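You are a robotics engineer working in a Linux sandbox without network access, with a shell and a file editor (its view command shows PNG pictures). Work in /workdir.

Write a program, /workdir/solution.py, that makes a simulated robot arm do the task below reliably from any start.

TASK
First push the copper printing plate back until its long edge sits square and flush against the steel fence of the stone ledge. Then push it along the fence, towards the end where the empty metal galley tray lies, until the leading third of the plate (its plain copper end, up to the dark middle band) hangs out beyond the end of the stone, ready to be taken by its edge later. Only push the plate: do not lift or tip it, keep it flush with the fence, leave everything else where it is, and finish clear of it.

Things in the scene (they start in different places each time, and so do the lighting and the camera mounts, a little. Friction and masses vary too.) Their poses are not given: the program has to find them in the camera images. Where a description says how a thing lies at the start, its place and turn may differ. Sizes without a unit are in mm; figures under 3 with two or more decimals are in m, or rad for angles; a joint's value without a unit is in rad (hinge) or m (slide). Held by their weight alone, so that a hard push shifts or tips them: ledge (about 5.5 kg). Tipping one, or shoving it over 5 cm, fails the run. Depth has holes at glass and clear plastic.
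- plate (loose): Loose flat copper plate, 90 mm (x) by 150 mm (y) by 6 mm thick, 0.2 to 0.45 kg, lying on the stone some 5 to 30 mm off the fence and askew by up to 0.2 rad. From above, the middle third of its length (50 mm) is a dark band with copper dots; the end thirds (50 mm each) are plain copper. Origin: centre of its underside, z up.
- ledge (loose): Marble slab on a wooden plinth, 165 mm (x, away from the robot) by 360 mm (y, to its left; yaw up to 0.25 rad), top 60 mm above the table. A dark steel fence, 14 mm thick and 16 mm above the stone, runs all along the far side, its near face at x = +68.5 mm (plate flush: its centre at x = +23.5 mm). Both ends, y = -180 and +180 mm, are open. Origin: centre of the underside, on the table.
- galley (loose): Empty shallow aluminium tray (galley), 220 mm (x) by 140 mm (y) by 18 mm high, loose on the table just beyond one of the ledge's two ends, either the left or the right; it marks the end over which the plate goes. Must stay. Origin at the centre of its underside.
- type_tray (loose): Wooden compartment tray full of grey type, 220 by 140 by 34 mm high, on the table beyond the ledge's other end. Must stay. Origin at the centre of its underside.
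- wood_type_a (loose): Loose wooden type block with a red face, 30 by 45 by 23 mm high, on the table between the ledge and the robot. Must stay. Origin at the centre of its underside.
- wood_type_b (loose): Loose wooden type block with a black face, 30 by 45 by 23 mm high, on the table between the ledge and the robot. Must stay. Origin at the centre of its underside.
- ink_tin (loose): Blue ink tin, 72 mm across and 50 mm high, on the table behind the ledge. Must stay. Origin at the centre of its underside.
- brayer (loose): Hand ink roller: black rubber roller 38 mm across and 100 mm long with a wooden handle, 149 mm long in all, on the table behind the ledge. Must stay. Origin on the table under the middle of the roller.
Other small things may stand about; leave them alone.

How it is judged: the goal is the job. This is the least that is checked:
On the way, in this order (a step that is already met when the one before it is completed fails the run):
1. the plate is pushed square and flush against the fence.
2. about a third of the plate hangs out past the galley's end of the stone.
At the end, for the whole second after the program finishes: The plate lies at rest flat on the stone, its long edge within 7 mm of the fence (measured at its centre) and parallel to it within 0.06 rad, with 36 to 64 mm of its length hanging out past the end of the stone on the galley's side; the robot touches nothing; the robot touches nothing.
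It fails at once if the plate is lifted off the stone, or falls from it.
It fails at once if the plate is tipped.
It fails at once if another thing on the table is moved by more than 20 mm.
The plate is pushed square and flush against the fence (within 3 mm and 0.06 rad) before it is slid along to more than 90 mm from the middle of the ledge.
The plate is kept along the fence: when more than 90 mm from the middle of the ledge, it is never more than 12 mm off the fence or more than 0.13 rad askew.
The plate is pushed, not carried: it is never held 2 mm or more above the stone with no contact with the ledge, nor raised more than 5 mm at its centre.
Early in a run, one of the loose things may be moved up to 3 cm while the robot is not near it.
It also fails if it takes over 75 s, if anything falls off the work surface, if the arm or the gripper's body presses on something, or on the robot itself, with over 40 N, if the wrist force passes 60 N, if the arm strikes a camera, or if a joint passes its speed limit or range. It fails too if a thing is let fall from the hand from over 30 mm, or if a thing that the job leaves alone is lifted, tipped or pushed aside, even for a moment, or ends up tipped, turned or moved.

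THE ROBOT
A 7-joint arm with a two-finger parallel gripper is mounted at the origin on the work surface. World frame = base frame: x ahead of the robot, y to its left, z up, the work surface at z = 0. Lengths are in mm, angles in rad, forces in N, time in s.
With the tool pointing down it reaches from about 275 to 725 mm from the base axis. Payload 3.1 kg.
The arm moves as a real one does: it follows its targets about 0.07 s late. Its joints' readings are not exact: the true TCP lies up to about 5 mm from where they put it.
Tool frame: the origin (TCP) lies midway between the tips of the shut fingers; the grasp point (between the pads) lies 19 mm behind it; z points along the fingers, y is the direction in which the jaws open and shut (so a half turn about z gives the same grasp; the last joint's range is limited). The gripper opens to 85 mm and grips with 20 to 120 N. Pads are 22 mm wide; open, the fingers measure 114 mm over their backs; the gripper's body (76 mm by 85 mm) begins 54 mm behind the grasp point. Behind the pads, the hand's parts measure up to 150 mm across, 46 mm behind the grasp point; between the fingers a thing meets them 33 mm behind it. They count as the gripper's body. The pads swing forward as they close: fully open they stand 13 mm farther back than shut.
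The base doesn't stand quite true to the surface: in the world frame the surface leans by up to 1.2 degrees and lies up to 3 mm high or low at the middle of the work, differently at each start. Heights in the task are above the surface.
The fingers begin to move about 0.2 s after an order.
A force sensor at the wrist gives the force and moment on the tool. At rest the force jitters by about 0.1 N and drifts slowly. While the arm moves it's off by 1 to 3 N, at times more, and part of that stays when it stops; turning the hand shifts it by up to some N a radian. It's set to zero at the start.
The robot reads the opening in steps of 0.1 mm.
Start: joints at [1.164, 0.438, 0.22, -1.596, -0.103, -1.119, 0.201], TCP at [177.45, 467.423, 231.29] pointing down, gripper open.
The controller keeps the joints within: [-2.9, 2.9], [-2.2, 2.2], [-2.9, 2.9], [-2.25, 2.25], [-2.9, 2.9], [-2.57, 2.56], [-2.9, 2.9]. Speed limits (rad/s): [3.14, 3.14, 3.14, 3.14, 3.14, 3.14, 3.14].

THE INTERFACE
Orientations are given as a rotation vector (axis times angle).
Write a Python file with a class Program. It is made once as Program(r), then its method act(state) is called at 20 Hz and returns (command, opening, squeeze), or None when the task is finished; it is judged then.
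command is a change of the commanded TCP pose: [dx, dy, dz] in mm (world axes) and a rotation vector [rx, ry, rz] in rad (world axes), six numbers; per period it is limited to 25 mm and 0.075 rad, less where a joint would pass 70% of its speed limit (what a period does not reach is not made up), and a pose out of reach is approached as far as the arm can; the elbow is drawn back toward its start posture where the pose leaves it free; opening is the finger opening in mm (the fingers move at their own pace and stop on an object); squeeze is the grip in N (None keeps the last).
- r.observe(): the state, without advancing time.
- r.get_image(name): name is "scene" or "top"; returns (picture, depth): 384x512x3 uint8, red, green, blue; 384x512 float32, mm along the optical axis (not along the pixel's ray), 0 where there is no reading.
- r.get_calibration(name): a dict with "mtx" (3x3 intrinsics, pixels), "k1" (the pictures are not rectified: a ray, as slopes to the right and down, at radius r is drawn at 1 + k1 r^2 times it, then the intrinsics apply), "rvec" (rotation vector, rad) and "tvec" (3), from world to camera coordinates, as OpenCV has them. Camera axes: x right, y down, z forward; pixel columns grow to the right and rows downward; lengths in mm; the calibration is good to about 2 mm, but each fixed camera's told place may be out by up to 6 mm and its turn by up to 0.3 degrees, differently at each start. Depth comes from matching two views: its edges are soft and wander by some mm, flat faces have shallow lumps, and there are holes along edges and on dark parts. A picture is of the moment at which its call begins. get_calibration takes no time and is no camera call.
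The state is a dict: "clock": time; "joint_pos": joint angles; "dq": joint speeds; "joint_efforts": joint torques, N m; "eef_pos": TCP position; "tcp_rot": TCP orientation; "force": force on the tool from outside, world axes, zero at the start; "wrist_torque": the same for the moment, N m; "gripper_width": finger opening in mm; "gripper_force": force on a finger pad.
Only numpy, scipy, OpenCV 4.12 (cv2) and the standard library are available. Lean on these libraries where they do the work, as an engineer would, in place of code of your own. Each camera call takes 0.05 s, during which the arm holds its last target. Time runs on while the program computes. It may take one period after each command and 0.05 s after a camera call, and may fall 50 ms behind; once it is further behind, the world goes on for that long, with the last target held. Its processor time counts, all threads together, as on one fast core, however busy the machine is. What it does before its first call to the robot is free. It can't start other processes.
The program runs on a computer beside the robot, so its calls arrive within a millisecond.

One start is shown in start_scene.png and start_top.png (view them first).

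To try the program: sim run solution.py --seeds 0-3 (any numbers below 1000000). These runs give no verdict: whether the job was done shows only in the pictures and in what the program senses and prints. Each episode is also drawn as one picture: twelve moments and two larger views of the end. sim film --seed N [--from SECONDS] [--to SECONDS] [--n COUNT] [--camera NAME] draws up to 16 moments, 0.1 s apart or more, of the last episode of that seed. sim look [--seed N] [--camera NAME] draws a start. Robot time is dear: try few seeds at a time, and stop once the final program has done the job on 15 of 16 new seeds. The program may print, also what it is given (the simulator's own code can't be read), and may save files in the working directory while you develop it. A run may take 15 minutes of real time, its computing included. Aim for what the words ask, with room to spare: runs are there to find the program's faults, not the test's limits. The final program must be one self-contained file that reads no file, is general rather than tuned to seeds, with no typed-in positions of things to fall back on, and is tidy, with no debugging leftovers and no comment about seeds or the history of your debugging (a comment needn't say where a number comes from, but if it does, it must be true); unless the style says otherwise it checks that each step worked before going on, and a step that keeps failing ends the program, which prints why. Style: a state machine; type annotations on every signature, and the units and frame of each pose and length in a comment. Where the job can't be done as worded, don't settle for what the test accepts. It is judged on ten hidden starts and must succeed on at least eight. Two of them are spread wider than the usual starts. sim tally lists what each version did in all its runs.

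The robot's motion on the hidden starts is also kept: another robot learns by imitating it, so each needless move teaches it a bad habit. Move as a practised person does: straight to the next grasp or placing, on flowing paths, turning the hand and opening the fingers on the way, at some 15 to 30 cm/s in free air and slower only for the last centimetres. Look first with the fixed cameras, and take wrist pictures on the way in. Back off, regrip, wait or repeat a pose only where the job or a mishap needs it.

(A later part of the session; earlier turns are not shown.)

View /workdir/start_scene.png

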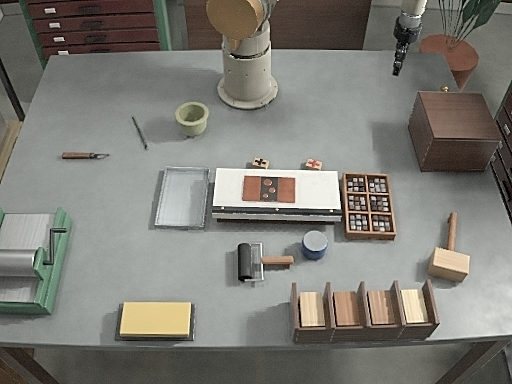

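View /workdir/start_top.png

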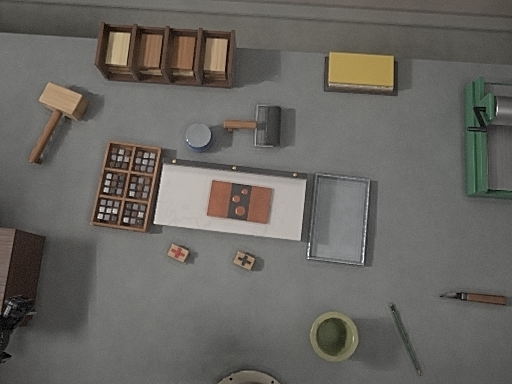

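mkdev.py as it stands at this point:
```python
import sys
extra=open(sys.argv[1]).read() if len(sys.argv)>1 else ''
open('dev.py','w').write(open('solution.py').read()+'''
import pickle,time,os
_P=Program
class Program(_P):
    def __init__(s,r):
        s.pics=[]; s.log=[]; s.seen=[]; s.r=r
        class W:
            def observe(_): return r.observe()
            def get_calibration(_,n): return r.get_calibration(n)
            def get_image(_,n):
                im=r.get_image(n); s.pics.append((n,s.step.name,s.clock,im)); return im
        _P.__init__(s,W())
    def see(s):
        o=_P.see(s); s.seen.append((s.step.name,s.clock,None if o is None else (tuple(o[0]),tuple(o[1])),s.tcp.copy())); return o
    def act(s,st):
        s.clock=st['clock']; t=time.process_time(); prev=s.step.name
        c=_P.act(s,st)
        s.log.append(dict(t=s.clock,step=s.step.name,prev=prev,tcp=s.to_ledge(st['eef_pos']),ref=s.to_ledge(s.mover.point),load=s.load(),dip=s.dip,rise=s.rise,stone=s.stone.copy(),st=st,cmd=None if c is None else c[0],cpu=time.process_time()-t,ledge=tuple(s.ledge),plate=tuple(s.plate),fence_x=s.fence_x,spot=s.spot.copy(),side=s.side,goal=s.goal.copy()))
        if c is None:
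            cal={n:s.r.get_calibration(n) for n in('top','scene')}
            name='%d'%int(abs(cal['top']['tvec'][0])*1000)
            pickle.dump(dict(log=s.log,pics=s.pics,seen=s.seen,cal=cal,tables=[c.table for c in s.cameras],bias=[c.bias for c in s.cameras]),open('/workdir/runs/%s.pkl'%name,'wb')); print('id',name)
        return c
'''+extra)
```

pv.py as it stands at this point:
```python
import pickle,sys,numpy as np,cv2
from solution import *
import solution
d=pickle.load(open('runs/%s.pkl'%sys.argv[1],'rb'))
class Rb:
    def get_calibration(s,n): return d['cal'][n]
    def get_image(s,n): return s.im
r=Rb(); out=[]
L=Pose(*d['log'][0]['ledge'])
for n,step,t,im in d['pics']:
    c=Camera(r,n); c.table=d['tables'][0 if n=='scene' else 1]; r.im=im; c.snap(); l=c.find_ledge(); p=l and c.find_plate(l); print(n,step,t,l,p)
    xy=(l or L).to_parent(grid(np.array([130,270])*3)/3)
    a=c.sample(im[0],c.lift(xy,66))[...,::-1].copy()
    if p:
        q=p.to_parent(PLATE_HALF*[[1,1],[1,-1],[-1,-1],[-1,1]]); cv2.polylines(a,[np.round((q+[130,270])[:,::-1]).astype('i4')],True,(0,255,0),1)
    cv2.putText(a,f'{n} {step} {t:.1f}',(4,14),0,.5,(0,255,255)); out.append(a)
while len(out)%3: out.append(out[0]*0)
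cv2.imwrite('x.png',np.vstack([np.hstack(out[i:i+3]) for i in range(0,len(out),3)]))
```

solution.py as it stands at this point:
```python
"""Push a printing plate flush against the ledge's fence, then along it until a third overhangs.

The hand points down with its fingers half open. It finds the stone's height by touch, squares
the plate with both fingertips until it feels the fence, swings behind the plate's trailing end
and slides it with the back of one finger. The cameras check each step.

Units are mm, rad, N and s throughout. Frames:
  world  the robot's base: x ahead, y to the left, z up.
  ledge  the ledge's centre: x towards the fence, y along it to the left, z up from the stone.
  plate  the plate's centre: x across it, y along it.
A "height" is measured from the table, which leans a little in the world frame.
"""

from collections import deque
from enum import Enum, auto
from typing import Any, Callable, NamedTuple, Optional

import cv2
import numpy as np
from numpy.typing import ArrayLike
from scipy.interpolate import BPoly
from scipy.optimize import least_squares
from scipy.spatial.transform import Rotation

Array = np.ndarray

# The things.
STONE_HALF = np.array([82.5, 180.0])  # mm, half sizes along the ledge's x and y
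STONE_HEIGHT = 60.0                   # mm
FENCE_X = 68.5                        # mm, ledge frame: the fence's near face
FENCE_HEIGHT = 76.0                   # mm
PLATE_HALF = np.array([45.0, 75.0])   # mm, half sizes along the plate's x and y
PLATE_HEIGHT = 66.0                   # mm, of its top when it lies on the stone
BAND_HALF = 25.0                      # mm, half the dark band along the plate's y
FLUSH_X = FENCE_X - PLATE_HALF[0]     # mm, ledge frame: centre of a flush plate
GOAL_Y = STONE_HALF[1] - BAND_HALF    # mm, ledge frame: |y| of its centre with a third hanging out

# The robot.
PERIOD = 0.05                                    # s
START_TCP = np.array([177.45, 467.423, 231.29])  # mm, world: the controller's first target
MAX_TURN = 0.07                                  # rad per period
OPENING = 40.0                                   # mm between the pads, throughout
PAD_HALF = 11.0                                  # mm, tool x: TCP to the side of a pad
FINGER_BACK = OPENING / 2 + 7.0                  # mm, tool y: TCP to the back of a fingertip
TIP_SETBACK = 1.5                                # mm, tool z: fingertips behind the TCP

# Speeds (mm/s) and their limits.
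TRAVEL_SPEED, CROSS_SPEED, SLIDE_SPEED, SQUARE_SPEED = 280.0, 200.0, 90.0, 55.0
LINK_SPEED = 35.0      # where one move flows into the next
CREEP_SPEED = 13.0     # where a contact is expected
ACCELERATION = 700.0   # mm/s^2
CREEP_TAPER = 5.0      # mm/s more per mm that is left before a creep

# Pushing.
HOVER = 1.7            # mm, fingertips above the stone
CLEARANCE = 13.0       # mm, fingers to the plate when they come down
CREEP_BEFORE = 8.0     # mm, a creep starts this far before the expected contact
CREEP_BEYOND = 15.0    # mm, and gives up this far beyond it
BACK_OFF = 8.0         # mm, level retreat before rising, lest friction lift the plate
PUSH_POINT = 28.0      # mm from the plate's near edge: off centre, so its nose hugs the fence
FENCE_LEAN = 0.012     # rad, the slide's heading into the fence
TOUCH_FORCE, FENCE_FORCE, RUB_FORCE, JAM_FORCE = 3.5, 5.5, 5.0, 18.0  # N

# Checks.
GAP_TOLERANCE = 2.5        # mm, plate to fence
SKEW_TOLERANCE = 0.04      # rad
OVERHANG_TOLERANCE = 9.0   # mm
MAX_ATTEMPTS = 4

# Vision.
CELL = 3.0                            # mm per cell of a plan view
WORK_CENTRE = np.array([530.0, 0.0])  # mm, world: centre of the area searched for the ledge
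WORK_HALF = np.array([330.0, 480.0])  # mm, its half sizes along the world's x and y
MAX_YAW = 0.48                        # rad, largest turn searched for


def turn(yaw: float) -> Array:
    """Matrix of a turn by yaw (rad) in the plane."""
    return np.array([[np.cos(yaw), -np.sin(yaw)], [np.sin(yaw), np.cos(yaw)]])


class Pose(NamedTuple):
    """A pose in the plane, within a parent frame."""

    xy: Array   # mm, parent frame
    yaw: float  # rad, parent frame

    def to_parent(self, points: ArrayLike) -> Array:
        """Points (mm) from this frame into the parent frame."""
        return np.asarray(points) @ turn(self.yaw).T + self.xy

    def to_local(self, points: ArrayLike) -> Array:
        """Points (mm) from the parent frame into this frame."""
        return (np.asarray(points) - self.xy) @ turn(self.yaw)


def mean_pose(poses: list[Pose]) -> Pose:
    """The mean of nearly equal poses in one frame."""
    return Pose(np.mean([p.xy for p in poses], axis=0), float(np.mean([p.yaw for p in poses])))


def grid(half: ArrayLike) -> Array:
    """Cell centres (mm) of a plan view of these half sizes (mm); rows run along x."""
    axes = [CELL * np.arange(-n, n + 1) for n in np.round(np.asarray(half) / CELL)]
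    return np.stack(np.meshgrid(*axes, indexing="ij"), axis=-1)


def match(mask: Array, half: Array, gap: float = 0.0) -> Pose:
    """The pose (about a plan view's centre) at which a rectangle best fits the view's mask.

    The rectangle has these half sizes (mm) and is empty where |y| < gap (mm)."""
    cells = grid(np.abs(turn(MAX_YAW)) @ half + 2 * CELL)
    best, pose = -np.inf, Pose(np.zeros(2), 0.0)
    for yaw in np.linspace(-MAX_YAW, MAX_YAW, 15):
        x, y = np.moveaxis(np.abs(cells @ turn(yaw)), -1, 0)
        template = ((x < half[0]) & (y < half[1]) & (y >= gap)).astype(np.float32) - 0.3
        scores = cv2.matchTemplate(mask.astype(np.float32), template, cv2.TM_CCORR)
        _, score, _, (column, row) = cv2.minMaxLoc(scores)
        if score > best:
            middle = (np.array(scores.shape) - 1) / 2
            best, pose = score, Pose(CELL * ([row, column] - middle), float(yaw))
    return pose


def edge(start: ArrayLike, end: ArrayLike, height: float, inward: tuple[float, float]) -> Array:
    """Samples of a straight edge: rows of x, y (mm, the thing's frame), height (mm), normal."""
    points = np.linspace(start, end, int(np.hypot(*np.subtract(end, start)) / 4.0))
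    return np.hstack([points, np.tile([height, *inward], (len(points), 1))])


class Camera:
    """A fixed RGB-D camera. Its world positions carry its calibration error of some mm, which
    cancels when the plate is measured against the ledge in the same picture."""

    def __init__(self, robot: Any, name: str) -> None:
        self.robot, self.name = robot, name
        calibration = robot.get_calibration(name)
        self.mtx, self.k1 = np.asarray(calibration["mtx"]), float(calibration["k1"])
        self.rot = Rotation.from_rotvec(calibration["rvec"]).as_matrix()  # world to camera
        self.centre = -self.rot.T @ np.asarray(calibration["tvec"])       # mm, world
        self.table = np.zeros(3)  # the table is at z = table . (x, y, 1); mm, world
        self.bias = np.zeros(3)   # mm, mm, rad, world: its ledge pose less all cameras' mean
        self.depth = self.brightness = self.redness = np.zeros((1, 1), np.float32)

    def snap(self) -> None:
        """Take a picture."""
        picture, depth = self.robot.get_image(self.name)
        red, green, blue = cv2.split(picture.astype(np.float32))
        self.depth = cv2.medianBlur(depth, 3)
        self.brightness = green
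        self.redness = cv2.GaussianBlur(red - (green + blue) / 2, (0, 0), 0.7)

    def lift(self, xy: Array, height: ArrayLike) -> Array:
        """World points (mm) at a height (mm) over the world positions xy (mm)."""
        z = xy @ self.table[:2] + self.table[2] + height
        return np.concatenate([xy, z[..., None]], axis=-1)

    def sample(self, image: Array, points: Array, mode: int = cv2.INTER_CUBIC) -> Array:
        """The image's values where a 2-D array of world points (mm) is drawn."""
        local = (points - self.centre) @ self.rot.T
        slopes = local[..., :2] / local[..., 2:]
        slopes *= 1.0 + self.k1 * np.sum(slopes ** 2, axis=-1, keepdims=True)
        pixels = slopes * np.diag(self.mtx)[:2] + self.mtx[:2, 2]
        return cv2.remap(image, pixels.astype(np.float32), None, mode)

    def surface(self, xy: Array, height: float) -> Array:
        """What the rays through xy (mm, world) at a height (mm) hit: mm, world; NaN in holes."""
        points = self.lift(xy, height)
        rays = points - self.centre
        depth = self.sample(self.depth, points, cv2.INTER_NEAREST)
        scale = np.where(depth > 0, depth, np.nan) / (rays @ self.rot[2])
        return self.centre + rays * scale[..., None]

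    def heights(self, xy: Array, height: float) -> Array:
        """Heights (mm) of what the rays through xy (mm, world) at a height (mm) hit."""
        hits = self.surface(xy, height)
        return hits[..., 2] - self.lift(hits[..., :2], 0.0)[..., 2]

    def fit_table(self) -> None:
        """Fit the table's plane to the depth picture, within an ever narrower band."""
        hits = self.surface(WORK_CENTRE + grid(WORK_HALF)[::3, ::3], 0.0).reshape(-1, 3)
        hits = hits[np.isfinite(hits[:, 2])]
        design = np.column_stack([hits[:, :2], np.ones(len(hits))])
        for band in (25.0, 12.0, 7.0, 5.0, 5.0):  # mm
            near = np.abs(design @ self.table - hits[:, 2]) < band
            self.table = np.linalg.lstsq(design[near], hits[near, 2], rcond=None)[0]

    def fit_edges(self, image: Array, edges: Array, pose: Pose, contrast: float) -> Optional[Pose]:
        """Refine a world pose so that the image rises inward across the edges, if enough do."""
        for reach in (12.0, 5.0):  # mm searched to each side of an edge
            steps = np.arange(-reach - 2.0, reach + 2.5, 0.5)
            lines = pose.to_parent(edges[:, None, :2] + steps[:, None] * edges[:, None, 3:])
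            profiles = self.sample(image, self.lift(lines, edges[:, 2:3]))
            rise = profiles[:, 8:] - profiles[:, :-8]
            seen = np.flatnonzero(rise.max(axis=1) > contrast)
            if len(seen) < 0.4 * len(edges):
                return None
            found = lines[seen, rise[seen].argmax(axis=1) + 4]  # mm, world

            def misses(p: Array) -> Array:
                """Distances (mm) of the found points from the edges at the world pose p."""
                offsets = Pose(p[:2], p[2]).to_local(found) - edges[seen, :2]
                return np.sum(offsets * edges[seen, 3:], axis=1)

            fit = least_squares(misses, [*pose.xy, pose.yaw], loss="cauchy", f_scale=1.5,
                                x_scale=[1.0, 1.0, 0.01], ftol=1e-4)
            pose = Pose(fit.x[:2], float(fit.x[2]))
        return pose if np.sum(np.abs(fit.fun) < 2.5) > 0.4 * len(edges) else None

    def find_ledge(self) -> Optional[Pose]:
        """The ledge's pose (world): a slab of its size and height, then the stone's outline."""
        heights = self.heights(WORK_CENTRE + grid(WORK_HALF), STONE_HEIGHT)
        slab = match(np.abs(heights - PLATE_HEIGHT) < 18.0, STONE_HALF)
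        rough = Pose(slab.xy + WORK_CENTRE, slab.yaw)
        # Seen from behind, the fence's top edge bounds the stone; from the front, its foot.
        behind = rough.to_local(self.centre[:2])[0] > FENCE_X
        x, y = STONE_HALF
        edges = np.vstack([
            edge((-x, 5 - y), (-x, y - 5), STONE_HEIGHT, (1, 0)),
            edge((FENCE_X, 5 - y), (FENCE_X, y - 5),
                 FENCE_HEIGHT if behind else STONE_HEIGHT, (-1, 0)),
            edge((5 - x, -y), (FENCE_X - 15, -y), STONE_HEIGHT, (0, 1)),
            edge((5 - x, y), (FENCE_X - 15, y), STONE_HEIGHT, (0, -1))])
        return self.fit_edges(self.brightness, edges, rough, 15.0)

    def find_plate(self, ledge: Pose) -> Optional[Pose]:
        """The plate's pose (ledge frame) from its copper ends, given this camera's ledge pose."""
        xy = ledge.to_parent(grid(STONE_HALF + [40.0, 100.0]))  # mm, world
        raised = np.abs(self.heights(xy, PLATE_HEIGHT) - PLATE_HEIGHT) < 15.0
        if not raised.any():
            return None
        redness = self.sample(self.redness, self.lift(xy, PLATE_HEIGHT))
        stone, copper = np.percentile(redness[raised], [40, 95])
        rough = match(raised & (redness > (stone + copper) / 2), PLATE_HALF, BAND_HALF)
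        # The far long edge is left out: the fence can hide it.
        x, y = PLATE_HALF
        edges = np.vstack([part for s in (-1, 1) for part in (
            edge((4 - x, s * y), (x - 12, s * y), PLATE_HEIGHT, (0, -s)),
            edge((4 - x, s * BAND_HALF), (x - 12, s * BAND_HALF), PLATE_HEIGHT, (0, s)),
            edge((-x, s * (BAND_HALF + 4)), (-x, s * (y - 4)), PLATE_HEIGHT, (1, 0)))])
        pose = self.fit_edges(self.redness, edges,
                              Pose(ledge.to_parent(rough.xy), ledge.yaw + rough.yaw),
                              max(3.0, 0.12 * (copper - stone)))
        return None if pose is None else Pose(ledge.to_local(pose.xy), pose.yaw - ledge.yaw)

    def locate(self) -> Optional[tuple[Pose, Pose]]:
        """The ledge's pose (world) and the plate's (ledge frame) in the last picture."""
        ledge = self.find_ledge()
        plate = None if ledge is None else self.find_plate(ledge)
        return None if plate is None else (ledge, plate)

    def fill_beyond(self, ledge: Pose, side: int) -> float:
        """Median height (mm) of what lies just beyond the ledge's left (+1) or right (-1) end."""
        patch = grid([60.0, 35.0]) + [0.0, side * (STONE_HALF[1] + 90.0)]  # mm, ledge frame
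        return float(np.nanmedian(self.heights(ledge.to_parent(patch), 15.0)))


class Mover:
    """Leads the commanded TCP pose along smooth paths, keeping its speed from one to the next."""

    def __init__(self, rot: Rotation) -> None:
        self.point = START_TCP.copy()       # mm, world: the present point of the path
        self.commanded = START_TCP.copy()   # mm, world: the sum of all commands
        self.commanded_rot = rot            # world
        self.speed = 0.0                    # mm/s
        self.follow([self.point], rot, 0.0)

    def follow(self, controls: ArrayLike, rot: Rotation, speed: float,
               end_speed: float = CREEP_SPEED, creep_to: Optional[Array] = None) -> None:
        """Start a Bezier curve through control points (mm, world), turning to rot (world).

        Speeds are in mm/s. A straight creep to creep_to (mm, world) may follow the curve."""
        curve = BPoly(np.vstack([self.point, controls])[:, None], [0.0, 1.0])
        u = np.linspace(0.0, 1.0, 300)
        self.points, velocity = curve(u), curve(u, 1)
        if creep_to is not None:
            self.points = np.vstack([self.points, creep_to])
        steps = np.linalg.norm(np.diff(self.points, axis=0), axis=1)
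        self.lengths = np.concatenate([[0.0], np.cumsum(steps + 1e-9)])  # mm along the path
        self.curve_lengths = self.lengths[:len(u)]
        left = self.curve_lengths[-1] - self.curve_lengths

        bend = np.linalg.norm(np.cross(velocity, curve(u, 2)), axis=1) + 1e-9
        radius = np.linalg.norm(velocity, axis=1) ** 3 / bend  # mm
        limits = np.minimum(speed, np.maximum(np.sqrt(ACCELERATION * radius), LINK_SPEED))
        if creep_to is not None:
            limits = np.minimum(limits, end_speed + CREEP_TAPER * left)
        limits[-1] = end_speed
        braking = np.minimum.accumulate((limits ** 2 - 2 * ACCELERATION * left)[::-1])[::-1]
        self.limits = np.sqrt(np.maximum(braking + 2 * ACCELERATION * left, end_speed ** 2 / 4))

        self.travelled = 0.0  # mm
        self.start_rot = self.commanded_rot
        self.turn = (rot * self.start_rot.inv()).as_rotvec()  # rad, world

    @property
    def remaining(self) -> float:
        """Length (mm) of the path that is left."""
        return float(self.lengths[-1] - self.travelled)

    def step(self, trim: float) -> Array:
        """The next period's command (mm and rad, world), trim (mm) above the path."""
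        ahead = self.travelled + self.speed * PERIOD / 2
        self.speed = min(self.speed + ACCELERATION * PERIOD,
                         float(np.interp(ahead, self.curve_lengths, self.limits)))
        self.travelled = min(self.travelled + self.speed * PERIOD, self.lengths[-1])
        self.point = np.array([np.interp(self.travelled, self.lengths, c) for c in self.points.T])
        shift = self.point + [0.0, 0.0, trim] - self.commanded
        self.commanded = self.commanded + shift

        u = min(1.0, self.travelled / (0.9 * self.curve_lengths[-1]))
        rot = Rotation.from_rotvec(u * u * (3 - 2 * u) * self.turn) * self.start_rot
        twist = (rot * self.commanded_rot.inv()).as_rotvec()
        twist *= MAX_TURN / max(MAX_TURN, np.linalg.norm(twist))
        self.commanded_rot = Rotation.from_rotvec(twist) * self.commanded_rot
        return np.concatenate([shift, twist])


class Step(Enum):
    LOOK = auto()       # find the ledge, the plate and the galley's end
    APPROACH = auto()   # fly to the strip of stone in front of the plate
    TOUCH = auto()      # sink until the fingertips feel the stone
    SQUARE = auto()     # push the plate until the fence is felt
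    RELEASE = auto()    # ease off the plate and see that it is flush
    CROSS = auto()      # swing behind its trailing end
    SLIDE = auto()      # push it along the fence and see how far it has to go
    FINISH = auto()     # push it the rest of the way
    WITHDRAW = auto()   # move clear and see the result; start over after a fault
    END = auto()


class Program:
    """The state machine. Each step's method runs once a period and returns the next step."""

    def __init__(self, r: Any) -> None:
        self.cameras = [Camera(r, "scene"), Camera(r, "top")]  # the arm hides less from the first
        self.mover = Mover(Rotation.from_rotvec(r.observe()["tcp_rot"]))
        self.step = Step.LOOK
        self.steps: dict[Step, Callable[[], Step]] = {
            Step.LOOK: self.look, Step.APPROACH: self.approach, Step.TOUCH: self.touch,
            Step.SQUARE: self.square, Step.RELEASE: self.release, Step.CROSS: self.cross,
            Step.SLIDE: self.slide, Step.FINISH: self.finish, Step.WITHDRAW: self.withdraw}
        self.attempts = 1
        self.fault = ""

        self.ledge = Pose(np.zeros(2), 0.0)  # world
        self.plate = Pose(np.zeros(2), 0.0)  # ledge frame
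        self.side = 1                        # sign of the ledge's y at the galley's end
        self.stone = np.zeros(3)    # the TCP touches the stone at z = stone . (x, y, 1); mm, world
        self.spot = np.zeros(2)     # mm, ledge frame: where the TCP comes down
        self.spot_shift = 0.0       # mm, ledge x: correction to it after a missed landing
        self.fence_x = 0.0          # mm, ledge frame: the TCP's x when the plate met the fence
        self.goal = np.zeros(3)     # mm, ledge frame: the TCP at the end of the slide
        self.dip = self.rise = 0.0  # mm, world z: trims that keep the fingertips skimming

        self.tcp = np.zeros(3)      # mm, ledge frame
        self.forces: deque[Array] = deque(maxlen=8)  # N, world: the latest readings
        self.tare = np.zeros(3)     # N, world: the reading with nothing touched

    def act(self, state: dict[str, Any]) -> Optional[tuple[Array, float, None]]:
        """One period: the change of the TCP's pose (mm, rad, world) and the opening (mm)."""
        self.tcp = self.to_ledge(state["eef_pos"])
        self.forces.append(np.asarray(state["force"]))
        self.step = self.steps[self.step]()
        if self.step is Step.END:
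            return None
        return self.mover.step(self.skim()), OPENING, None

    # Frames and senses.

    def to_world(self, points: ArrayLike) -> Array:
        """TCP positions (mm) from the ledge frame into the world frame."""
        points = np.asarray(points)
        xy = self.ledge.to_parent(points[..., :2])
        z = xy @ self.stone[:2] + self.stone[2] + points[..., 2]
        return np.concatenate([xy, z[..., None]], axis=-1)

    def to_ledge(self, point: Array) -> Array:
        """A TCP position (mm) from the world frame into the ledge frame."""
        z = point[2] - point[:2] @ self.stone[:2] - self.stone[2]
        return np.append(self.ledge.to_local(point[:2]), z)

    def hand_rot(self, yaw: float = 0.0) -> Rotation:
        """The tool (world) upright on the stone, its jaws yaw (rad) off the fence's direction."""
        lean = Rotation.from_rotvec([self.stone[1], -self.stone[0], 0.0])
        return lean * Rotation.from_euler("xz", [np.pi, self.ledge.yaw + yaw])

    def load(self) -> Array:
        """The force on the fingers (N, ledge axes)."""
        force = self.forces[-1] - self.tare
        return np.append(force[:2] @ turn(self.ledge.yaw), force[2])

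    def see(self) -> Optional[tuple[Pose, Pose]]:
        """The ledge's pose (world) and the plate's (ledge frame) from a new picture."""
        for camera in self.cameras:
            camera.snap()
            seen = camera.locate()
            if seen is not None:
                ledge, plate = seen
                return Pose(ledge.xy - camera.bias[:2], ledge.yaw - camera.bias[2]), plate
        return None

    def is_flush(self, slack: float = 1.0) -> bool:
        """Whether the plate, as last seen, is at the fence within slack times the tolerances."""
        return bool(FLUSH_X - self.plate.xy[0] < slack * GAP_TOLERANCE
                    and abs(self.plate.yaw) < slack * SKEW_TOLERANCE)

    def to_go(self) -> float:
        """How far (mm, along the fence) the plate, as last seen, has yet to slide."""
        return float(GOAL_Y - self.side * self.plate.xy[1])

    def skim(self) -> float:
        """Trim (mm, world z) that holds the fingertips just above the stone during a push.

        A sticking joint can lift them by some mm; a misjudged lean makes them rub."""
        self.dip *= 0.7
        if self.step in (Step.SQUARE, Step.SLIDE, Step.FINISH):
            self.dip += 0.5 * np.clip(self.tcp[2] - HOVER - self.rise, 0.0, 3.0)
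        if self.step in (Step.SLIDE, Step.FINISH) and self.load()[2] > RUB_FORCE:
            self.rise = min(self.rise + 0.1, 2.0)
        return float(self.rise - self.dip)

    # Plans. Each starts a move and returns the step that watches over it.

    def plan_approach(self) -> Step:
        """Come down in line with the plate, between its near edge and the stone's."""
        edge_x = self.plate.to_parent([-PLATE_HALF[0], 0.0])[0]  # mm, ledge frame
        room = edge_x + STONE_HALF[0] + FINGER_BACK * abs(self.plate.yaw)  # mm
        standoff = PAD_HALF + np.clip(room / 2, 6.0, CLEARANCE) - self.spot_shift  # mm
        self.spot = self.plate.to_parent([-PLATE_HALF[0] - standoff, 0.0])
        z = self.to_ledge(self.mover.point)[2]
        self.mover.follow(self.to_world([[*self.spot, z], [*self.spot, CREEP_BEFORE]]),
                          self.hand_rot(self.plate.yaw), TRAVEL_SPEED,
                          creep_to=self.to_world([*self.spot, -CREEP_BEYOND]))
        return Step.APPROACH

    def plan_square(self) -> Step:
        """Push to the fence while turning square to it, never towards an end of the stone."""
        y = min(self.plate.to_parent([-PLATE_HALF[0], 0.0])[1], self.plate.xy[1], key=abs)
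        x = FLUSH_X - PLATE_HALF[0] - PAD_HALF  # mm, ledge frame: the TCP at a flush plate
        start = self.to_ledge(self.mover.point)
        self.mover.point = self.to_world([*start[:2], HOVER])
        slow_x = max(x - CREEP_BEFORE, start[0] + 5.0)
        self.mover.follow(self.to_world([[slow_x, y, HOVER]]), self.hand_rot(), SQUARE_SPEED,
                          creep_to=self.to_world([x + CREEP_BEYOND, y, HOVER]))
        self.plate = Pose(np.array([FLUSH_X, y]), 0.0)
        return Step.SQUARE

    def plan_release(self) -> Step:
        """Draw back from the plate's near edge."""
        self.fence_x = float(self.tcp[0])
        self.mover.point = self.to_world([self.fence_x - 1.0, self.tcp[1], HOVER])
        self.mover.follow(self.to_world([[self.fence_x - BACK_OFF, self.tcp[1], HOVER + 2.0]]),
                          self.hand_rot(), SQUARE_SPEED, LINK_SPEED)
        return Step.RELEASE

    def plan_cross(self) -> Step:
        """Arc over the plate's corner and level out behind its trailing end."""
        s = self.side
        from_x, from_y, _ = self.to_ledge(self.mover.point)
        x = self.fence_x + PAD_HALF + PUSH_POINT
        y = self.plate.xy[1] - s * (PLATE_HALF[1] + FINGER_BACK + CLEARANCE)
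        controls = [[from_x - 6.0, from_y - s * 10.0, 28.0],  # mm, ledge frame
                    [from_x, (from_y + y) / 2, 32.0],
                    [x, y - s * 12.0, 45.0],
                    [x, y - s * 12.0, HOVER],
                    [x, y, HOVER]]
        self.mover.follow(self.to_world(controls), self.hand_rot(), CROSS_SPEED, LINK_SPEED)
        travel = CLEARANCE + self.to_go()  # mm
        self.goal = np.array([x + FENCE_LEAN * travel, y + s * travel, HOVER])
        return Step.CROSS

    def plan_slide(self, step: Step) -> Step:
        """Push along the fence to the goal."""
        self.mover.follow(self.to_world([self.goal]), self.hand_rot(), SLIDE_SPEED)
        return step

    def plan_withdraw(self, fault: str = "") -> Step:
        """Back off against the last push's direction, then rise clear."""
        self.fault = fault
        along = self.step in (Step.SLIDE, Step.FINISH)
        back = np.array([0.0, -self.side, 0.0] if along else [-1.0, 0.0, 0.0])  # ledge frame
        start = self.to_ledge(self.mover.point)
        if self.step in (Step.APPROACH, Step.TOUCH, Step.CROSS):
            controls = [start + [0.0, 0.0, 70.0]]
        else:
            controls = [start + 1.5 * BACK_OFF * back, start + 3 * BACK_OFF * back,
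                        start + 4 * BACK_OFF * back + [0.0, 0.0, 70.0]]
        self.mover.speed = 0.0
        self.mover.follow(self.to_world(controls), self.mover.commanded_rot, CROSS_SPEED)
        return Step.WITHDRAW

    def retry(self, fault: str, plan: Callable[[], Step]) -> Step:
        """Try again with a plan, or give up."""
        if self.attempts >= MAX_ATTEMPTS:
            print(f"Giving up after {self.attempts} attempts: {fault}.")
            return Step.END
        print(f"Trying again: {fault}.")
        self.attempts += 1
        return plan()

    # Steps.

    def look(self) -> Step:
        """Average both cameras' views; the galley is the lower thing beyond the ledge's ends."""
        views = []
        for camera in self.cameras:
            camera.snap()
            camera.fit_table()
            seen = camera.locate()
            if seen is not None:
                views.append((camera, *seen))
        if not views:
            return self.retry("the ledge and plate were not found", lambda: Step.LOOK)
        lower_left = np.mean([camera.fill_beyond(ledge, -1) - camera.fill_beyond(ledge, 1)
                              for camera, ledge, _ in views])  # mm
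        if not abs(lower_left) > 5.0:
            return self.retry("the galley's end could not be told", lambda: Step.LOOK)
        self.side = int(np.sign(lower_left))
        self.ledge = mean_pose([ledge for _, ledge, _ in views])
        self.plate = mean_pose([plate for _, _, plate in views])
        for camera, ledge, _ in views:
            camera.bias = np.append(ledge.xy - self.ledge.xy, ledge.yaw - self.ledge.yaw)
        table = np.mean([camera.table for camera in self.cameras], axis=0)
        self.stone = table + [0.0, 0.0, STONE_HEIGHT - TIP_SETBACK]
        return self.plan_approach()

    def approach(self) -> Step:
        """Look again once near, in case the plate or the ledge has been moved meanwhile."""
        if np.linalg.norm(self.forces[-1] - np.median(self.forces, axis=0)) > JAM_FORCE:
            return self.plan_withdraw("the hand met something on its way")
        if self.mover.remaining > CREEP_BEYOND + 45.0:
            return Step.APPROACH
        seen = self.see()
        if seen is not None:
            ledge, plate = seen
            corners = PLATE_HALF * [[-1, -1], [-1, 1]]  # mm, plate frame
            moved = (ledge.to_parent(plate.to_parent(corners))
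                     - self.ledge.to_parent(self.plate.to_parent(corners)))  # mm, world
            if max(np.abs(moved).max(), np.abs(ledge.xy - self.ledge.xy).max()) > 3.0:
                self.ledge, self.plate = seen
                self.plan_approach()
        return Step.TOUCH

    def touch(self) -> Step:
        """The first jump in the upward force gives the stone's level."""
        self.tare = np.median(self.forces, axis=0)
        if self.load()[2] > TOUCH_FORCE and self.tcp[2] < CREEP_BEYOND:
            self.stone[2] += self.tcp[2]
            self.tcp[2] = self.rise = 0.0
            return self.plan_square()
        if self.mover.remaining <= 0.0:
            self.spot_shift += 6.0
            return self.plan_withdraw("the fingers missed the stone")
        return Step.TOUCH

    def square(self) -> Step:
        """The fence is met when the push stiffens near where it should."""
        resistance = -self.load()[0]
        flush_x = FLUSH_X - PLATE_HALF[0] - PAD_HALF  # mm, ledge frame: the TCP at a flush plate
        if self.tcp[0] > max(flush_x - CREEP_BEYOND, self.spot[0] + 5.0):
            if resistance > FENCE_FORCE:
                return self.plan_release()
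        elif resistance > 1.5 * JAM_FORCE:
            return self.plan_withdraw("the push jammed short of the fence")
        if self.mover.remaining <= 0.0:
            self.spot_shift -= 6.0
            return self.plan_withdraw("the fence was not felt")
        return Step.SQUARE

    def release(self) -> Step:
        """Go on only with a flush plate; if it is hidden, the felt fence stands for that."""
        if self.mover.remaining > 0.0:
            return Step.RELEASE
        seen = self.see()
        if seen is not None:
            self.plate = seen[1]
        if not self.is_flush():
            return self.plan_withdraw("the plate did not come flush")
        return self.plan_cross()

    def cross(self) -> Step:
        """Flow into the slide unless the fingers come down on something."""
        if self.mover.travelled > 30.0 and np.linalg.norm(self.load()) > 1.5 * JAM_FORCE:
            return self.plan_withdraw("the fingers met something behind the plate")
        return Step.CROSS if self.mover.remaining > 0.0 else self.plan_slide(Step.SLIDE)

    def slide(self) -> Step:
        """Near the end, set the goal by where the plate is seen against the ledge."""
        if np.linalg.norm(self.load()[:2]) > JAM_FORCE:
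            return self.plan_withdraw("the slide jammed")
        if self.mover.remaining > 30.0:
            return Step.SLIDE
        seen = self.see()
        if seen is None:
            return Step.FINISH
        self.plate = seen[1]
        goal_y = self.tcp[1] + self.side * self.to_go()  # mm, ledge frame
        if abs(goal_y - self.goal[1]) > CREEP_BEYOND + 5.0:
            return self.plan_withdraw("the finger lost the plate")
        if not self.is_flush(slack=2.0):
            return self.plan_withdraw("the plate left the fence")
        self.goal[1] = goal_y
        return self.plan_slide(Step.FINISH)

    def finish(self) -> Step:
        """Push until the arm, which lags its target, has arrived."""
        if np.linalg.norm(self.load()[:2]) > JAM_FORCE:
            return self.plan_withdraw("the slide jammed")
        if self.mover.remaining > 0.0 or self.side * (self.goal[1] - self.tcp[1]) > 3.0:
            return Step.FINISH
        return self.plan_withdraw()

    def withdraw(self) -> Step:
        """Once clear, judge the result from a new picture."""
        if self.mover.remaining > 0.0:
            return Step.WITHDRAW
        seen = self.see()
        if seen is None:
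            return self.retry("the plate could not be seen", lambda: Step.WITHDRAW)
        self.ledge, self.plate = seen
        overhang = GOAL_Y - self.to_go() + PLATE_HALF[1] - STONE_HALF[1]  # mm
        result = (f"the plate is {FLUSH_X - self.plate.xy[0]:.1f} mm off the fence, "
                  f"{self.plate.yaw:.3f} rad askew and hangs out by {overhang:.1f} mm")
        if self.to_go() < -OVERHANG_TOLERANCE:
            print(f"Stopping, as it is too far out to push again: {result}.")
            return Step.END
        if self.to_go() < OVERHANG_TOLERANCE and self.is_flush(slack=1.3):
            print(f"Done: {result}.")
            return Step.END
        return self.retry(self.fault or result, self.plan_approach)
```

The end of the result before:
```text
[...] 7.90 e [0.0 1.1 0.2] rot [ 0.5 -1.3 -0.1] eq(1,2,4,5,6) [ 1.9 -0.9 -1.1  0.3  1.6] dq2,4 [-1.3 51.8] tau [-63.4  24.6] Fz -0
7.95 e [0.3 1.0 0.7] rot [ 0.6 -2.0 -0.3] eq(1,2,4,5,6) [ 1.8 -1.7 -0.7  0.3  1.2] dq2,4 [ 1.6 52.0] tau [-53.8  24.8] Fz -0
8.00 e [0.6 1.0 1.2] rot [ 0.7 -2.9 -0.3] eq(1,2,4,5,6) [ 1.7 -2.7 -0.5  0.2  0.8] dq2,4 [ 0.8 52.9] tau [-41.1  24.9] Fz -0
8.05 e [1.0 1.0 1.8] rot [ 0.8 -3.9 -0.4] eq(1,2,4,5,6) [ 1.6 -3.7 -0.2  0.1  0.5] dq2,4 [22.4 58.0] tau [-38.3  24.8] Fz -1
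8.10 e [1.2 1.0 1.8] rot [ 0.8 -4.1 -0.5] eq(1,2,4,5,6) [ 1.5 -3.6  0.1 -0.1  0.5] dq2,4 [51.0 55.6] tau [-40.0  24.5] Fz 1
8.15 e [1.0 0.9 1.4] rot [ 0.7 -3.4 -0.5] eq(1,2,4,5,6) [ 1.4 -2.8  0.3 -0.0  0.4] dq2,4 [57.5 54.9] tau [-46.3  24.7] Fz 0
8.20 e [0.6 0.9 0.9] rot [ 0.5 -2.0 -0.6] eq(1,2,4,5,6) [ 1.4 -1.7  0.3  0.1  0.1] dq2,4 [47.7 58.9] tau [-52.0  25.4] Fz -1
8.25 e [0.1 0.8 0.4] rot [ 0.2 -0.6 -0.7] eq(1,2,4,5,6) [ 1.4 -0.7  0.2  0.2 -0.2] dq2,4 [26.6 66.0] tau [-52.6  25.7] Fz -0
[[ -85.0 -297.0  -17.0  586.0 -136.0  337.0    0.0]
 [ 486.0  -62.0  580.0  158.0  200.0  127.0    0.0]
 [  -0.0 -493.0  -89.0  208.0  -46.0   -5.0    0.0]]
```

```bash
cd /workdir; python3 - <<'E'
s=open('solution.py').read()
def rep(a,b):
    global s
    assert s.count(a)==1,(s.count(a),a); s=s.replace(a,b)
rep("""TRAVEL_SPEED, CROSS_SPEED, SLIDE_SPEED, SQUARE_SPEED = 280.0, 200.0, 90.0, 55.0
LINK_SPEED = 35.0      # where one move flows into the next
CREEP_SPEED = 13.0     # where a contact is expected
""","""TRAVEL_SPEED, CROSS_SPEED, SLIDE_SPEED, SQUARE_SPEED = 280.0, 200.0, 80.0, 55.0
LINK_SPEED = 35.0      # where one move flows into the next, and on meeting the loose plate
FENCE_SPEED = 17.0     # on meeting the fence
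TOUCH_SPEED = 13.0     # on meeting the stone, and on stopping
""")
rep("""HOVER = 1.7            # mm, fingertips above the stone
""","""HOVER = 2.1            # mm, fingertips above the stone
SAG = 1.4              # mm, added while the arm draws inward: joint friction lets it hang low
""")
rep("PUSH_POINT = 28.0 ","PUSH_POINT = 32.0 ")
rep("FENCE_LEAN = 0.012","FENCE_LEAN = 0.015")
rep("3.5, 5.5, 5.0, 18.0","3.5, 5.5, 4.0, 20.0")
rep("end_speed: float = CREEP_SPEED","end_speed: float = TOUCH_SPEED")
rep("""        return pose if np.sum(np.abs(fit.fun) < 2.5) > 0.4 * len(edges) else None

    def find_ledge(self) -> Optional[Pose]:
        \"\"\"The ledge's pose (world): a slab of its size and height, then the stone's outline.\"\"\"
        heights = self.heights(WORK_CENTRE + grid(WORK_HALF), STONE_HEIGHT)
        slab = match(np.abs(heights - PLATE_HEIGHT) < 18.0, STONE_HALF)
        rough = Pose(slab.xy + WORK_CENTRE, slab.yaw)
""","""        facing = np.abs(edges[:, 3:])  # each direction must be pinned by edges that face it
        agreeing = facing[seen[np.abs(fit.fun) < 2.5]].sum(axis=0)
        return pose if np.all(agreeing > 0.33 * facing.sum(axis=0)) else None

    def find_ledge(self, rough: Optional[Pose]) -> Optional[Pose]:
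        \"\"\"The ledge's pose (world) from the stone's outline near a rough pose (world).

        Without one, a slab of the ledge's size and height is searched for first.\"\"\"
        if rough is None:
            heights = self.heights(WORK_CENTRE + grid(WORK_HALF), STONE_HEIGHT)
            slab = match(np.abs(heights - PLATE_HEIGHT) < 18.0, STONE_HALF)
            rough = Pose(slab.xy + WORK_CENTRE, slab.yaw)
""")
rep("""    def locate(self) -> Optional[tuple[Pose, Pose]]:
        \"\"\"The ledge's pose (world) and the plate's (ledge frame) in the last picture.\"\"\"
        ledge = self.find_ledge()
""","""    def locate(self, rough: Optional[Pose] = None) -> Optional[tuple[Pose, Pose]]:
        \"\"\"The ledge's pose (world) and the plate's (ledge frame) in the last picture.\"\"\"
        ledge = self.find_ledge(rough)
""")
rep("""    def see(self) -> Optional[tuple[Pose, Pose]]:
        \"\"\"The ledge's pose (world) and the plate's (ledge frame) from a new picture.\"\"\"
        for camera in self.cameras:
            camera.snap()
            seen = camera.locate()
""","""    def see(self, search: bool = False) -> Optional[tuple[Pose, Pose]]:
        \"\"\"The ledge's pose (world) and the plate's (ledge frame) from a new picture.

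        Unless it is to be searched for, the ledge is taken to be about where it was.\"\"\"
        for camera in self.cameras:
            camera.snap()
            known = Pose(self.ledge.xy + camera.bias[:2], self.ledge.yaw + camera.bias[2])
            seen = camera.locate(None if search else known)
""")
a=s.index("    def skim(self)"); b=s.index("    # Plans.")
s=s[:a]+'''    def skim(self) -> float:
        """Trim (mm, world z) that keeps the fingertips off the stone behind the plate."""
        sliding = self.step in (Step.CROSS, Step.SLIDE, Step.FINISH)
        if sliding and self.load()[2] > RUB_FORCE:
            self.rise = min(self.rise + 0.7, 2.0)
        else:
            self.rise *= 0.95
        # The arm draws inward until the hand is level with the base, along the ledge.
        base_y, hand_y = self.ledge.to_local([[0.0, 0.0], self.mover.point[:2]])[:, 1]  # mm
        inward = np.clip(self.side * (base_y - hand_y) / 60.0, 0.0, 1.0)
        return float(self.rise + (SAG * inward if sliding else 0.0))

'''+s[b:]
rep("        self.dip = self.rise = 0.0  # mm, world z: trims that keep the fingertips skimming\n","        self.rise = 0.0             # mm, world z: lift after the fingertips have rubbed the stone\n")
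rep("self.tcp[2] = self.rise = 0.0","self.tcp[2] = 0.0")
rep("""self.hand_rot(), SQUARE_SPEED,
                          creep_to=self.to_world([x + CREEP_BEYOND, y, HOVER]))""","""self.hand_rot(), SQUARE_SPEED,
                          FENCE_SPEED, self.to_world([x + CREEP_BEYOND, y, HOVER]))""")
rep('''"""Arc over the plate's corner and level out behind its trailing end."""''','''"""Arc over the plate's corner, level out behind its trailing end and meet it gently."""''')
rep("""        self.mover.follow(self.to_world(controls), self.hand_rot(), CROSS_SPEED, LINK_SPEED)
""","""        self.mover.follow(self.to_world(controls), self.hand_rot(), CROSS_SPEED, LINK_SPEED,
                          self.to_world([x, y + s * (CLEARANCE + CREEP_BEFORE), HOVER]))
""")
rep("""[x, y - s * 12.0, 45.0],
                    [x, y - s * 12.0, HOVER],""","""[x, y - s * 12.0, 45.0],
                    [x, y - s * 8.0, HOVER],""")
rep('''    def plan_slide(self, step: Step) -> Step:
        """Push along the fence to the goal."""
        self.mover.follow(self.to_world([self.goal]), self.hand_rot(), SLIDE_SPEED)
        return step
''','''    def plan_slide(self) -> Step:
        """Push along the fence, slowing down short of the goal for a look."""
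        left = self.side * (self.goal[1] - self.to_ledge(self.mover.point)[1])  # mm
        short = self.goal - [0.0, self.side * np.clip(left, 0.0, CREEP_BEYOND), 0.0]
        self.mover.follow(self.to_world([short]), self.hand_rot(), SLIDE_SPEED, LINK_SPEED)
        return Step.SLIDE

    def plan_finish(self) -> Step:
        """Push the last stretch."""
        self.mover.follow(self.to_world([self.goal]), self.hand_rot(), LINK_SPEED)
        return Step.FINISH
''')
rep('''        return float(self.lengths[-1] - self.travelled)
''','''        return float(self.lengths[-1] - self.travelled)

    @property
    def arrived(self) -> bool:
        """Whether the path ends within the next period."""
        return self.remaining <= self.speed * PERIOD / 2
''')
s=s.replace("self.mover.remaining <= 0.0","self.mover.arrived")
rep("Step.CROSS if self.mover.remaining > 0.0 else self.plan_slide(Step.SLIDE)","self.plan_slide() if self.mover.arrived else Step.CROSS")
s=s.replace("self.mover.remaining > 0.0","not self.mover.arrived").replace("self.mover.remaining > 30.0","not self.mover.arrived")
rep("""        if seen is None:
            return Step.FINISH
""","""        if seen is None:
            return self.plan_finish()
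""")
rep("self.plan_slide(Step.FINISH)","self.plan_finish()")
rep("""CREEP_BEYOND + 45.0:
            return Step.APPROACH
        seen = self.see()""","""CREEP_BEYOND + 28.0:
            return Step.APPROACH
        seen = self.see(search=True)""")
rep("""                self.ledge, self.plate = seen
                self.plan_approach()""","""                self.ledge, self.plate = seen
                self.mover.speed = min(self.mover.speed, LINK_SPEED)
                self.plan_approach()""")
open('solution.py','w').write(s)
s=open('mkdev.py').read()
s=s.replace("def see(s):","def see(s,search=False):").replace("_P.see(s)","_P.see(s,search)").replace("dip=s.dip","dip=0")
open('mkdev.py','w').write(s)
s=open('pv.py').read()
s=s.replace("c.find_ledge()","c.find_ledge(None if step in('LOOK','APPROACH') else Pose(L.xy+d['bias'][n!='scene'][:2],L.yaw))").replace("L=Pose(*d['log'][0]['ledge'])","L=Pose(*d['log'][-1]['ledge'])")
open('pv.py','w').write(s)
E
python3 pv.py 33509 | cut -c1-200; python3 mkdev.py; sim run dev.py --seeds 0-3; python3 show.py -n 4;  python3 show.py 9729 6 | awk 'NR%2' | cut -c1-120
```

```text
scene LOOK 0.0 Pose(xy=array([472.56699553,  72.80341047]), yaw=-0.0463134890364163) Pose(xy=array([-15.59311914, -37.40257472]), yaw=-0.13928545832511907)
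top LOOK 0.0 Pose(xy=array([468.04083974,  80.29909866]), yaw=-0.04425905237162276) Pose(xy=array([-16.40564203, -36.87689204]), yaw=-0.1414647571758749)
scene APPROACH 2.15 Pose(xy=array([472.59531376,  72.78009596]), yaw=-0.04657216620359214) Pose(xy=array([-15.65434261, -37.35292741]), yaw=-0.13843678896773276)
scene RELEASE 5.35 Pose(xy=array([472.64345354,  72.7936425 ]), yaw=-0.04623325901305204) Pose(xy=array([ 23.84126191, -31.27056387]), yaw=0.00236341148672968)
scene SLIDE 8.35 Pose(xy=array([472.77339047,  72.35665125]), yaw=-0.04628916188380944) Pose(xy=array([ 23.23573507, 123.82842363]), yaw=-0.0036488001130151743)
top SLIDE 8.35 Pose(xy=array([467.82504244,  79.73971576]), yaw=-0.04404824944170621) None
scene WITHDRAW 9.65 Pose(xy=array([472.57051426,  72.18627889]), yaw=-0.047369939694802604) Pose(xy=array([ 23.98749193, 160.03491743]), yaw=-0.010919161116733737)
seed 0: ran (12.15 s)
  peaks (forces smoothed over 0.04 s; joint_speed as a share of its limit): {'wrist_N': 13.77, 'joint_speed': 0.19}
  printed:
    Done: the plate is 0.5 mm off the fence, 0.010 rad askew and hangs out by 50.3 mm.
    id 9729
seed 1: ran (11.25 s)
  peaks (forces smoothed over 0.04 s; joint_speed as a share of its limit): {'wrist_N': 17.04, 'joint_speed': 0.22}
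  printed:
    Done: the plate is 0.3 mm off the fence, 0.023 rad askew and hangs out by 50.9 mm.
    id 33509
seed 2: ran (10.6 s)
  peaks (forces smoothed over 0.04 s; joint_speed as a share of its limit): {'wrist_N': 21.16, 'joint_speed': 0.19}
  printed:
    Done: the plate is 0.1 mm off the fence, 0.007 rad askew and hangs out by 51.6 mm.
    id 50634
seed 3: ran (10.6 s)
  peaks (forces smoothed over 0.04 s; joint_speed as a share of its limit): {'wrist_N': 23.71, 'joint_speed': 0.21}
  printed:
    Done: the plate is 0.1 mm off the fence, 0.003 rad askew and hangs out by 50.6 mm.
    id 10219
seed 0 drawn, picture: /workdir/pics/film_15_0.png
seed 1 drawn, picture: /workdir/pics/film_15_1.png
seed 2 drawn, picture: /workdir/pics/film_15_2.png
seed 3 drawn, picture: /workdir/pics/film_15_3.png
4 run
10219 L [490.5 -16.7] -0.17 P [-15.7  47.4] -0.04 s+1 T 9.2 | dz 2.0 (sc-top -4.4) dx 2.5 dy 4.4 | Ftouch 22 Ffence 9 cross 3 slideFz 1.2 Fxy 2.2 wdFz 1.0| hsq 1.2..2.1 hsl 1.6..3.5 rise 0.0 cpu 57
      APPR:(-15.8 47.3 -0.041; ledge moved 0.1) RELE:(24.0 48.4 0.002; ledge moved 0.1) SLID:(23.6 130.8 0.006; ledge moved 0.3) WITH:(23.4 155.6 0.003; ledge moved 0.3)
33509 L [470.3  76.6] -0.05 P [-16.0 -37.1] -0.14 s+1 T 9.9 | dz 6.4 (sc-top -2.0) dx 6.6 dy -3.4 | Ftouch 16 Ffence 10 cross 3 slideFz 1.2 Fxy 2.5 wdFz 1.9| hsq 0.9..2.1 hsl 1.7..4.0 rise 0.0 cpu 52
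      APPR:(-15.6 -37.4 -0.142; ledge moved 0.0) RELE:(23.6 -31.1 -0.001; ledge moved 0.2) SLID:(25.2 139.1 0.035; ledge moved 0.4) WITH:(23.2 155.9 0.023; ledge moved 0.6)
50634 L [548.1  81.6] -0.22 P [ -6.7 -31.5] 0.09 s-1 T 9.2 | dz 1.8 (sc-top -8.1) dx 2.3 dy 2.0 | Ftouch 19 Ffence 9 cross 3 slideFz 1.1 Fxy 2.7 wdFz 1.3| hsq 1.1..2.1 hsl 3.4..3.7 rise 0.0 cpu 49
      APPR:(-7.4 -31.8 0.085; ledge moved 0.0) RELE:(24.4 -32.6 0.005; ledge moved 0.1) SLID:(24.2 -133.3 -0.006; ledge moved 0.4) WITH:(23.4 -156.6 0.007; ledge moved 0.6)
9729 L [575.8  16.3] 0.11 P [-2.6 73.7] 0.12 s-1 T 10.8 | dz -1.5 (sc-top 5.9) dx 4.3 dy 1.0 | Ftouch 11 Ffence 9 cross 2 slideFz 1.4 Fxy 2.3 wdFz 1.7| hsq 0.8..2.1 hsl 2.0..4.0 rise 0.0 cpu 61
      APPR:(-2.6 73.5 0.117; ledge moved 0.2) RELE:(23.3 69.1 -0.000; ledge moved 0.0) SLID:(23.8 -132.6 -0.006; ledge moved 0.3) WITH:(23.0 -155.3 0.010; ledge moved 0.3)
6.00 CROSS    ref [  3.5 175.8  22.5] tcp [ -7.4 157.3  33.8] F [1.3 0.3 1.2] dip 0.0 rise 0.0 v 194
6.10 CROSS    ref [ 10.6 185.0  14.7] tcp [  2.9 174.1  29.1] F [1.0 0.6 1.2] dip 0.0 rise 0.0 v 123
6.20 CROSS    ref [ 13.9 187.3   7.3] tcp [ 10.8 186.0  20.7] F [0.3 0.8 0.5] dip 0.0 rise 0.0 v 75
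6.30 CROSS    ref [ 14.7 185.5   2.6] tcp [ 12.3 187.5  11.2] F [-0.3 -1.0 -0.4] dip 0.0 rise 0.0 v 46
6.40 CROSS    ref [ 14.8 182.0   2.1] tcp [ 12.4 187.8   4.8] F [-0.2  0.4 -1.6] dip 0.0 rise 0.0 v 35
6.50 CROSS    ref [ 14.8 178.5   2.1] tcp [ 15.5 185.4   4.8] F [-0.0  0.0  0.2] dip 0.0 rise 0.0 v 35
6.60 CROSS    ref [ 14.8 175.0   2.1] tcp [ 14.4 179.7   2.9] F [-0.4 -0.8 -0.8] dip 0.0 rise 0.0 v 35
6.70 CROSS    ref [ 14.8 171.5   2.1] tcp [ 13.8 175.4   1.7] F [ 1.1 -0.4  0.3] dip 0.0 rise 0.0 v 35
6.80 CROSS    ref [ 14.8 168.0   2.1] tcp [ 13.6 171.7   1.4] F [-0.2 -0.4 -0.4] dip 0.0 rise 0.0 v 35
6.90 CROSS    ref [ 14.8 164.5   2.1] tcp [ 14.1 168.6   2.3] F [-0.6  0.7 -0.1] dip 0.0 rise 0.0 v 35
7.00 SLIDE    ref [ 14.8 159.6   2.1] tcp [ 14.5 165.0   3.0] F [-0.1  0.6 -0.6] dip 0.0 rise 0.0 v 70
7.10 SLIDE    ref [ 15.0 151.6   2.1] tcp [ 14.6 161.5   3.2] F [-0.2  1.8 -0.3] dip 0.0 rise 0.0 v 80
7.20 SLIDE    ref [ 15.1 143.6   2.1] tcp [ 14.7 153.3   3.3] F [-0.7  0.6 -0.7] dip 0.0 rise 0.0 v 80
7.30 SLIDE    ref [ 15.3 135.6   2.1] tcp [ 15.0 143.6   3.5] F [-0.4  0.2 -0.8] dip 0.0 rise 0.0 v 80
7.40 SLIDE    ref [ 15.4 127.6   2.1] tcp [ 15.1 135.9   3.5] F [-1.0  1.1  0.9] dip 0.0 rise 0.0 v 80
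7.50 SLIDE    ref [ 15.5 119.6   2.1] tcp [ 15.3 128.3   3.5] F [-1.2  1.1  0.4] dip 0.0 rise 0.0 v 80
7.60 SLIDE    ref [ 15.7 111.6   2.1] tcp [ 15.4 120.3   3.5] F [-1.0  1.0 -0.4] dip 0.0 rise 0.0 v 80
7.70 SLIDE    ref [ 15.8 103.6   2.1] tcp [ 15.6 112.3   3.5] F [-1.1  1.2 -0.4] dip 0.0 rise 0.0 v 80
7.80 SLIDE    ref [16.0 95.6  2.1] tcp [ 15.8 104.3   3.5] F [-0.7  1.4  0.3] dip 0.0 rise 0.0 v 80
7.90 SLIDE    ref [16.1 87.7  2.1] tcp [16.1 96.3  3.4] F [-0.8  1.6  0.9] dip 0.0 rise 0.0 v 80
8.00 SLIDE    ref [16.2 79.7  2.1] tcp [16.3 88.3  3.3] F [-1.1  0.7  0.6] dip 0.0 rise 0.0 v 80
8.10 SLIDE    ref [16.4 71.7  2.1] tcp [16.5 80.3  3.1] F [-0.0  0.9  1.1] dip 0.0 rise 0.0 v 80
8.20 SLIDE    ref [16.5 63.7  2.1] tcp [16.6 72.3  2.9] F [-0.6  1.1  0.8] dip 0.0 rise 0.0 v 80
8.30 SLIDE    ref [16.7 55.7  2.1] tcp [16.7 64.3  2.7] F [0.5 0.3 0.6] dip 0.0 rise 0.0 v 80
8.40 SLIDE    ref [16.8 47.7  2.1] tcp [16.8 56.4  2.5] F [-0.2  0.4  1.3] dip 0.0 rise 0.0 v 80
8.50 SLIDE    ref [17.0 39.7  2.1] tcp [16.8 48.4  2.5] F [-0.4  0.9  0.6] dip 0.0 rise 0.0 v 80
8.60 SLIDE    ref [17.1 31.7  2.1] tcp [17.0 40.4  2.5] F [-0.8  0.3 -0.2] dip 0.0 rise 0.0 v 80
8.70 SLIDE    ref [17.2 23.7  2.1] tcp [17.1 32.4  2.5] F [-1.0  0.1 -0.1] dip 0.0 rise 0.0 v 80
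8.80 SLIDE    ref [17.4 15.7  2.1] tcp [17.2 24.4  2.6] F [-0.1  0.7 -1.0] dip 0.0 rise 0.0 v 80
8.90 SLIDE    ref [17.5  7.7  2.1] tcp [17.3 16.5  2.7] F [-0.2 -0.1 -1.0] dip 0.0 rise 0.0 v 80
9.00 SLIDE    ref [17.7 -0.3  2.1] tcp [17.7  8.6  3.1] F [-0.5 -0.0 -0.4] dip 0.0 rise 0.0 v 80
9.10 SLIDE    ref [17.8 -8.3  2.1] tcp [18.6  0.4  4.0] F [-1.1  0.6  0.4] dip 0.0 rise 0.0 v 80
9.20 SLIDE    ref [ 17.9 -16.3   2.1] tcp [18.7 -7.6  3.4] F [ 0.3 -0.1  0.2] dip 0.0 rise 0.0 v 80
9.30 SLIDE    ref [ 18.1 -24.3   2.1] tcp [ 18.4 -15.6   2.7] F [-0.1  0.3  0.2] dip 0.0 rise 0.0 v 80
9.40 SLIDE    ref [ 18.2 -32.3   2.1] tcp [ 18.3 -23.6   2.3] F [-0.6  0.6  1.4] dip 0.0 rise 0.0 v 80
9.50 FINISH   ref [ 18.3 -38.0   2.1] tcp [ 18.3 -31.6   2.2] F [-0.4  0.7  0.8] dip 0.0 rise 0.0 v 35
9.65 FINISH   ref [ 18.3 -41.5   2.1] tcp [ 18.1 -39.3   2.1] F [ 0.2 -0.9 -0.0] dip 0.0 rise 0.0 v 35
9.75 FINISH   ref [ 18.3 -45.0   2.1] tcp [ 18.3 -40.2   2.0] F [-0.0  0.8  0.3] dip 0.0 rise 0.0 v 35
9.85 FINISH   ref [ 18.3 -48.5   2.1] tcp [ 18.4 -44.0   2.0] F [ 0.2  0.6 -0.1] dip 0.0 rise 0.0 v 35
9.95 FINISH   ref [ 18.3 -52.0   2.1] tcp [ 18.3 -48.0   2.0] F [-0.1  0.6 -0.7] dip 0.0 rise 0.0 v 35
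10.05 WITHDRAW ref [ 18.3 -52.0   2.1] tcp [ 18.3 -51.6   2.0] F [ 0.1  1.0 -0.9] dip 0.0 rise 0.0 v 35
10.15 WITHDRAW ref [ 18.3 -43.5   3.8] tcp [ 18.0 -54.5   2.1] F [-0.2 -1.3 -0.5] dip 0.0 rise 0.0 v 105
10.25 WITHDRAW ref [ 18.3 -35.5  12.1] tcp [ 18.7 -50.5   2.1] F [-1.0 -1.4 -0.2] dip 0.0 rise 0.0 v 131
10.35 WITHDRAW ref [ 18.3 -29.1  29.1] tcp [ 17.0 -39.6   6.5] F [-0.2 -0.9 -2.8] dip 0.0 rise 0.0 v 200
10.45 WITHDRAW ref [ 18.3 -25.0  48.6] tcp [ 15.7 -31.0  23.2] F [-0.2  0.9 -1.2] dip 0.0 rise 0.0 v 200
10.55 WITHDRAW ref [ 18.3 -22.9  62.9] tcp [ 15.5 -26.1  44.1] F [ 0.5 -0.3  0.6] dip 0.0 rise 0.0 v 128
10.65 WITHDRAW ref [ 18.3 -21.9  70.4] tcp [ 17.4 -24.3  61.7] F [ 0.8 -1.0  1.7] dip 0.0 rise 0.0 v 58
10.75 WITHDRAW ref [ 18.3 -21.7  72.1] tcp [ 17.9 -22.8  70.2] F [-0.2 -0.8  1.2] dip 0.0 rise 0.0 v 13
```

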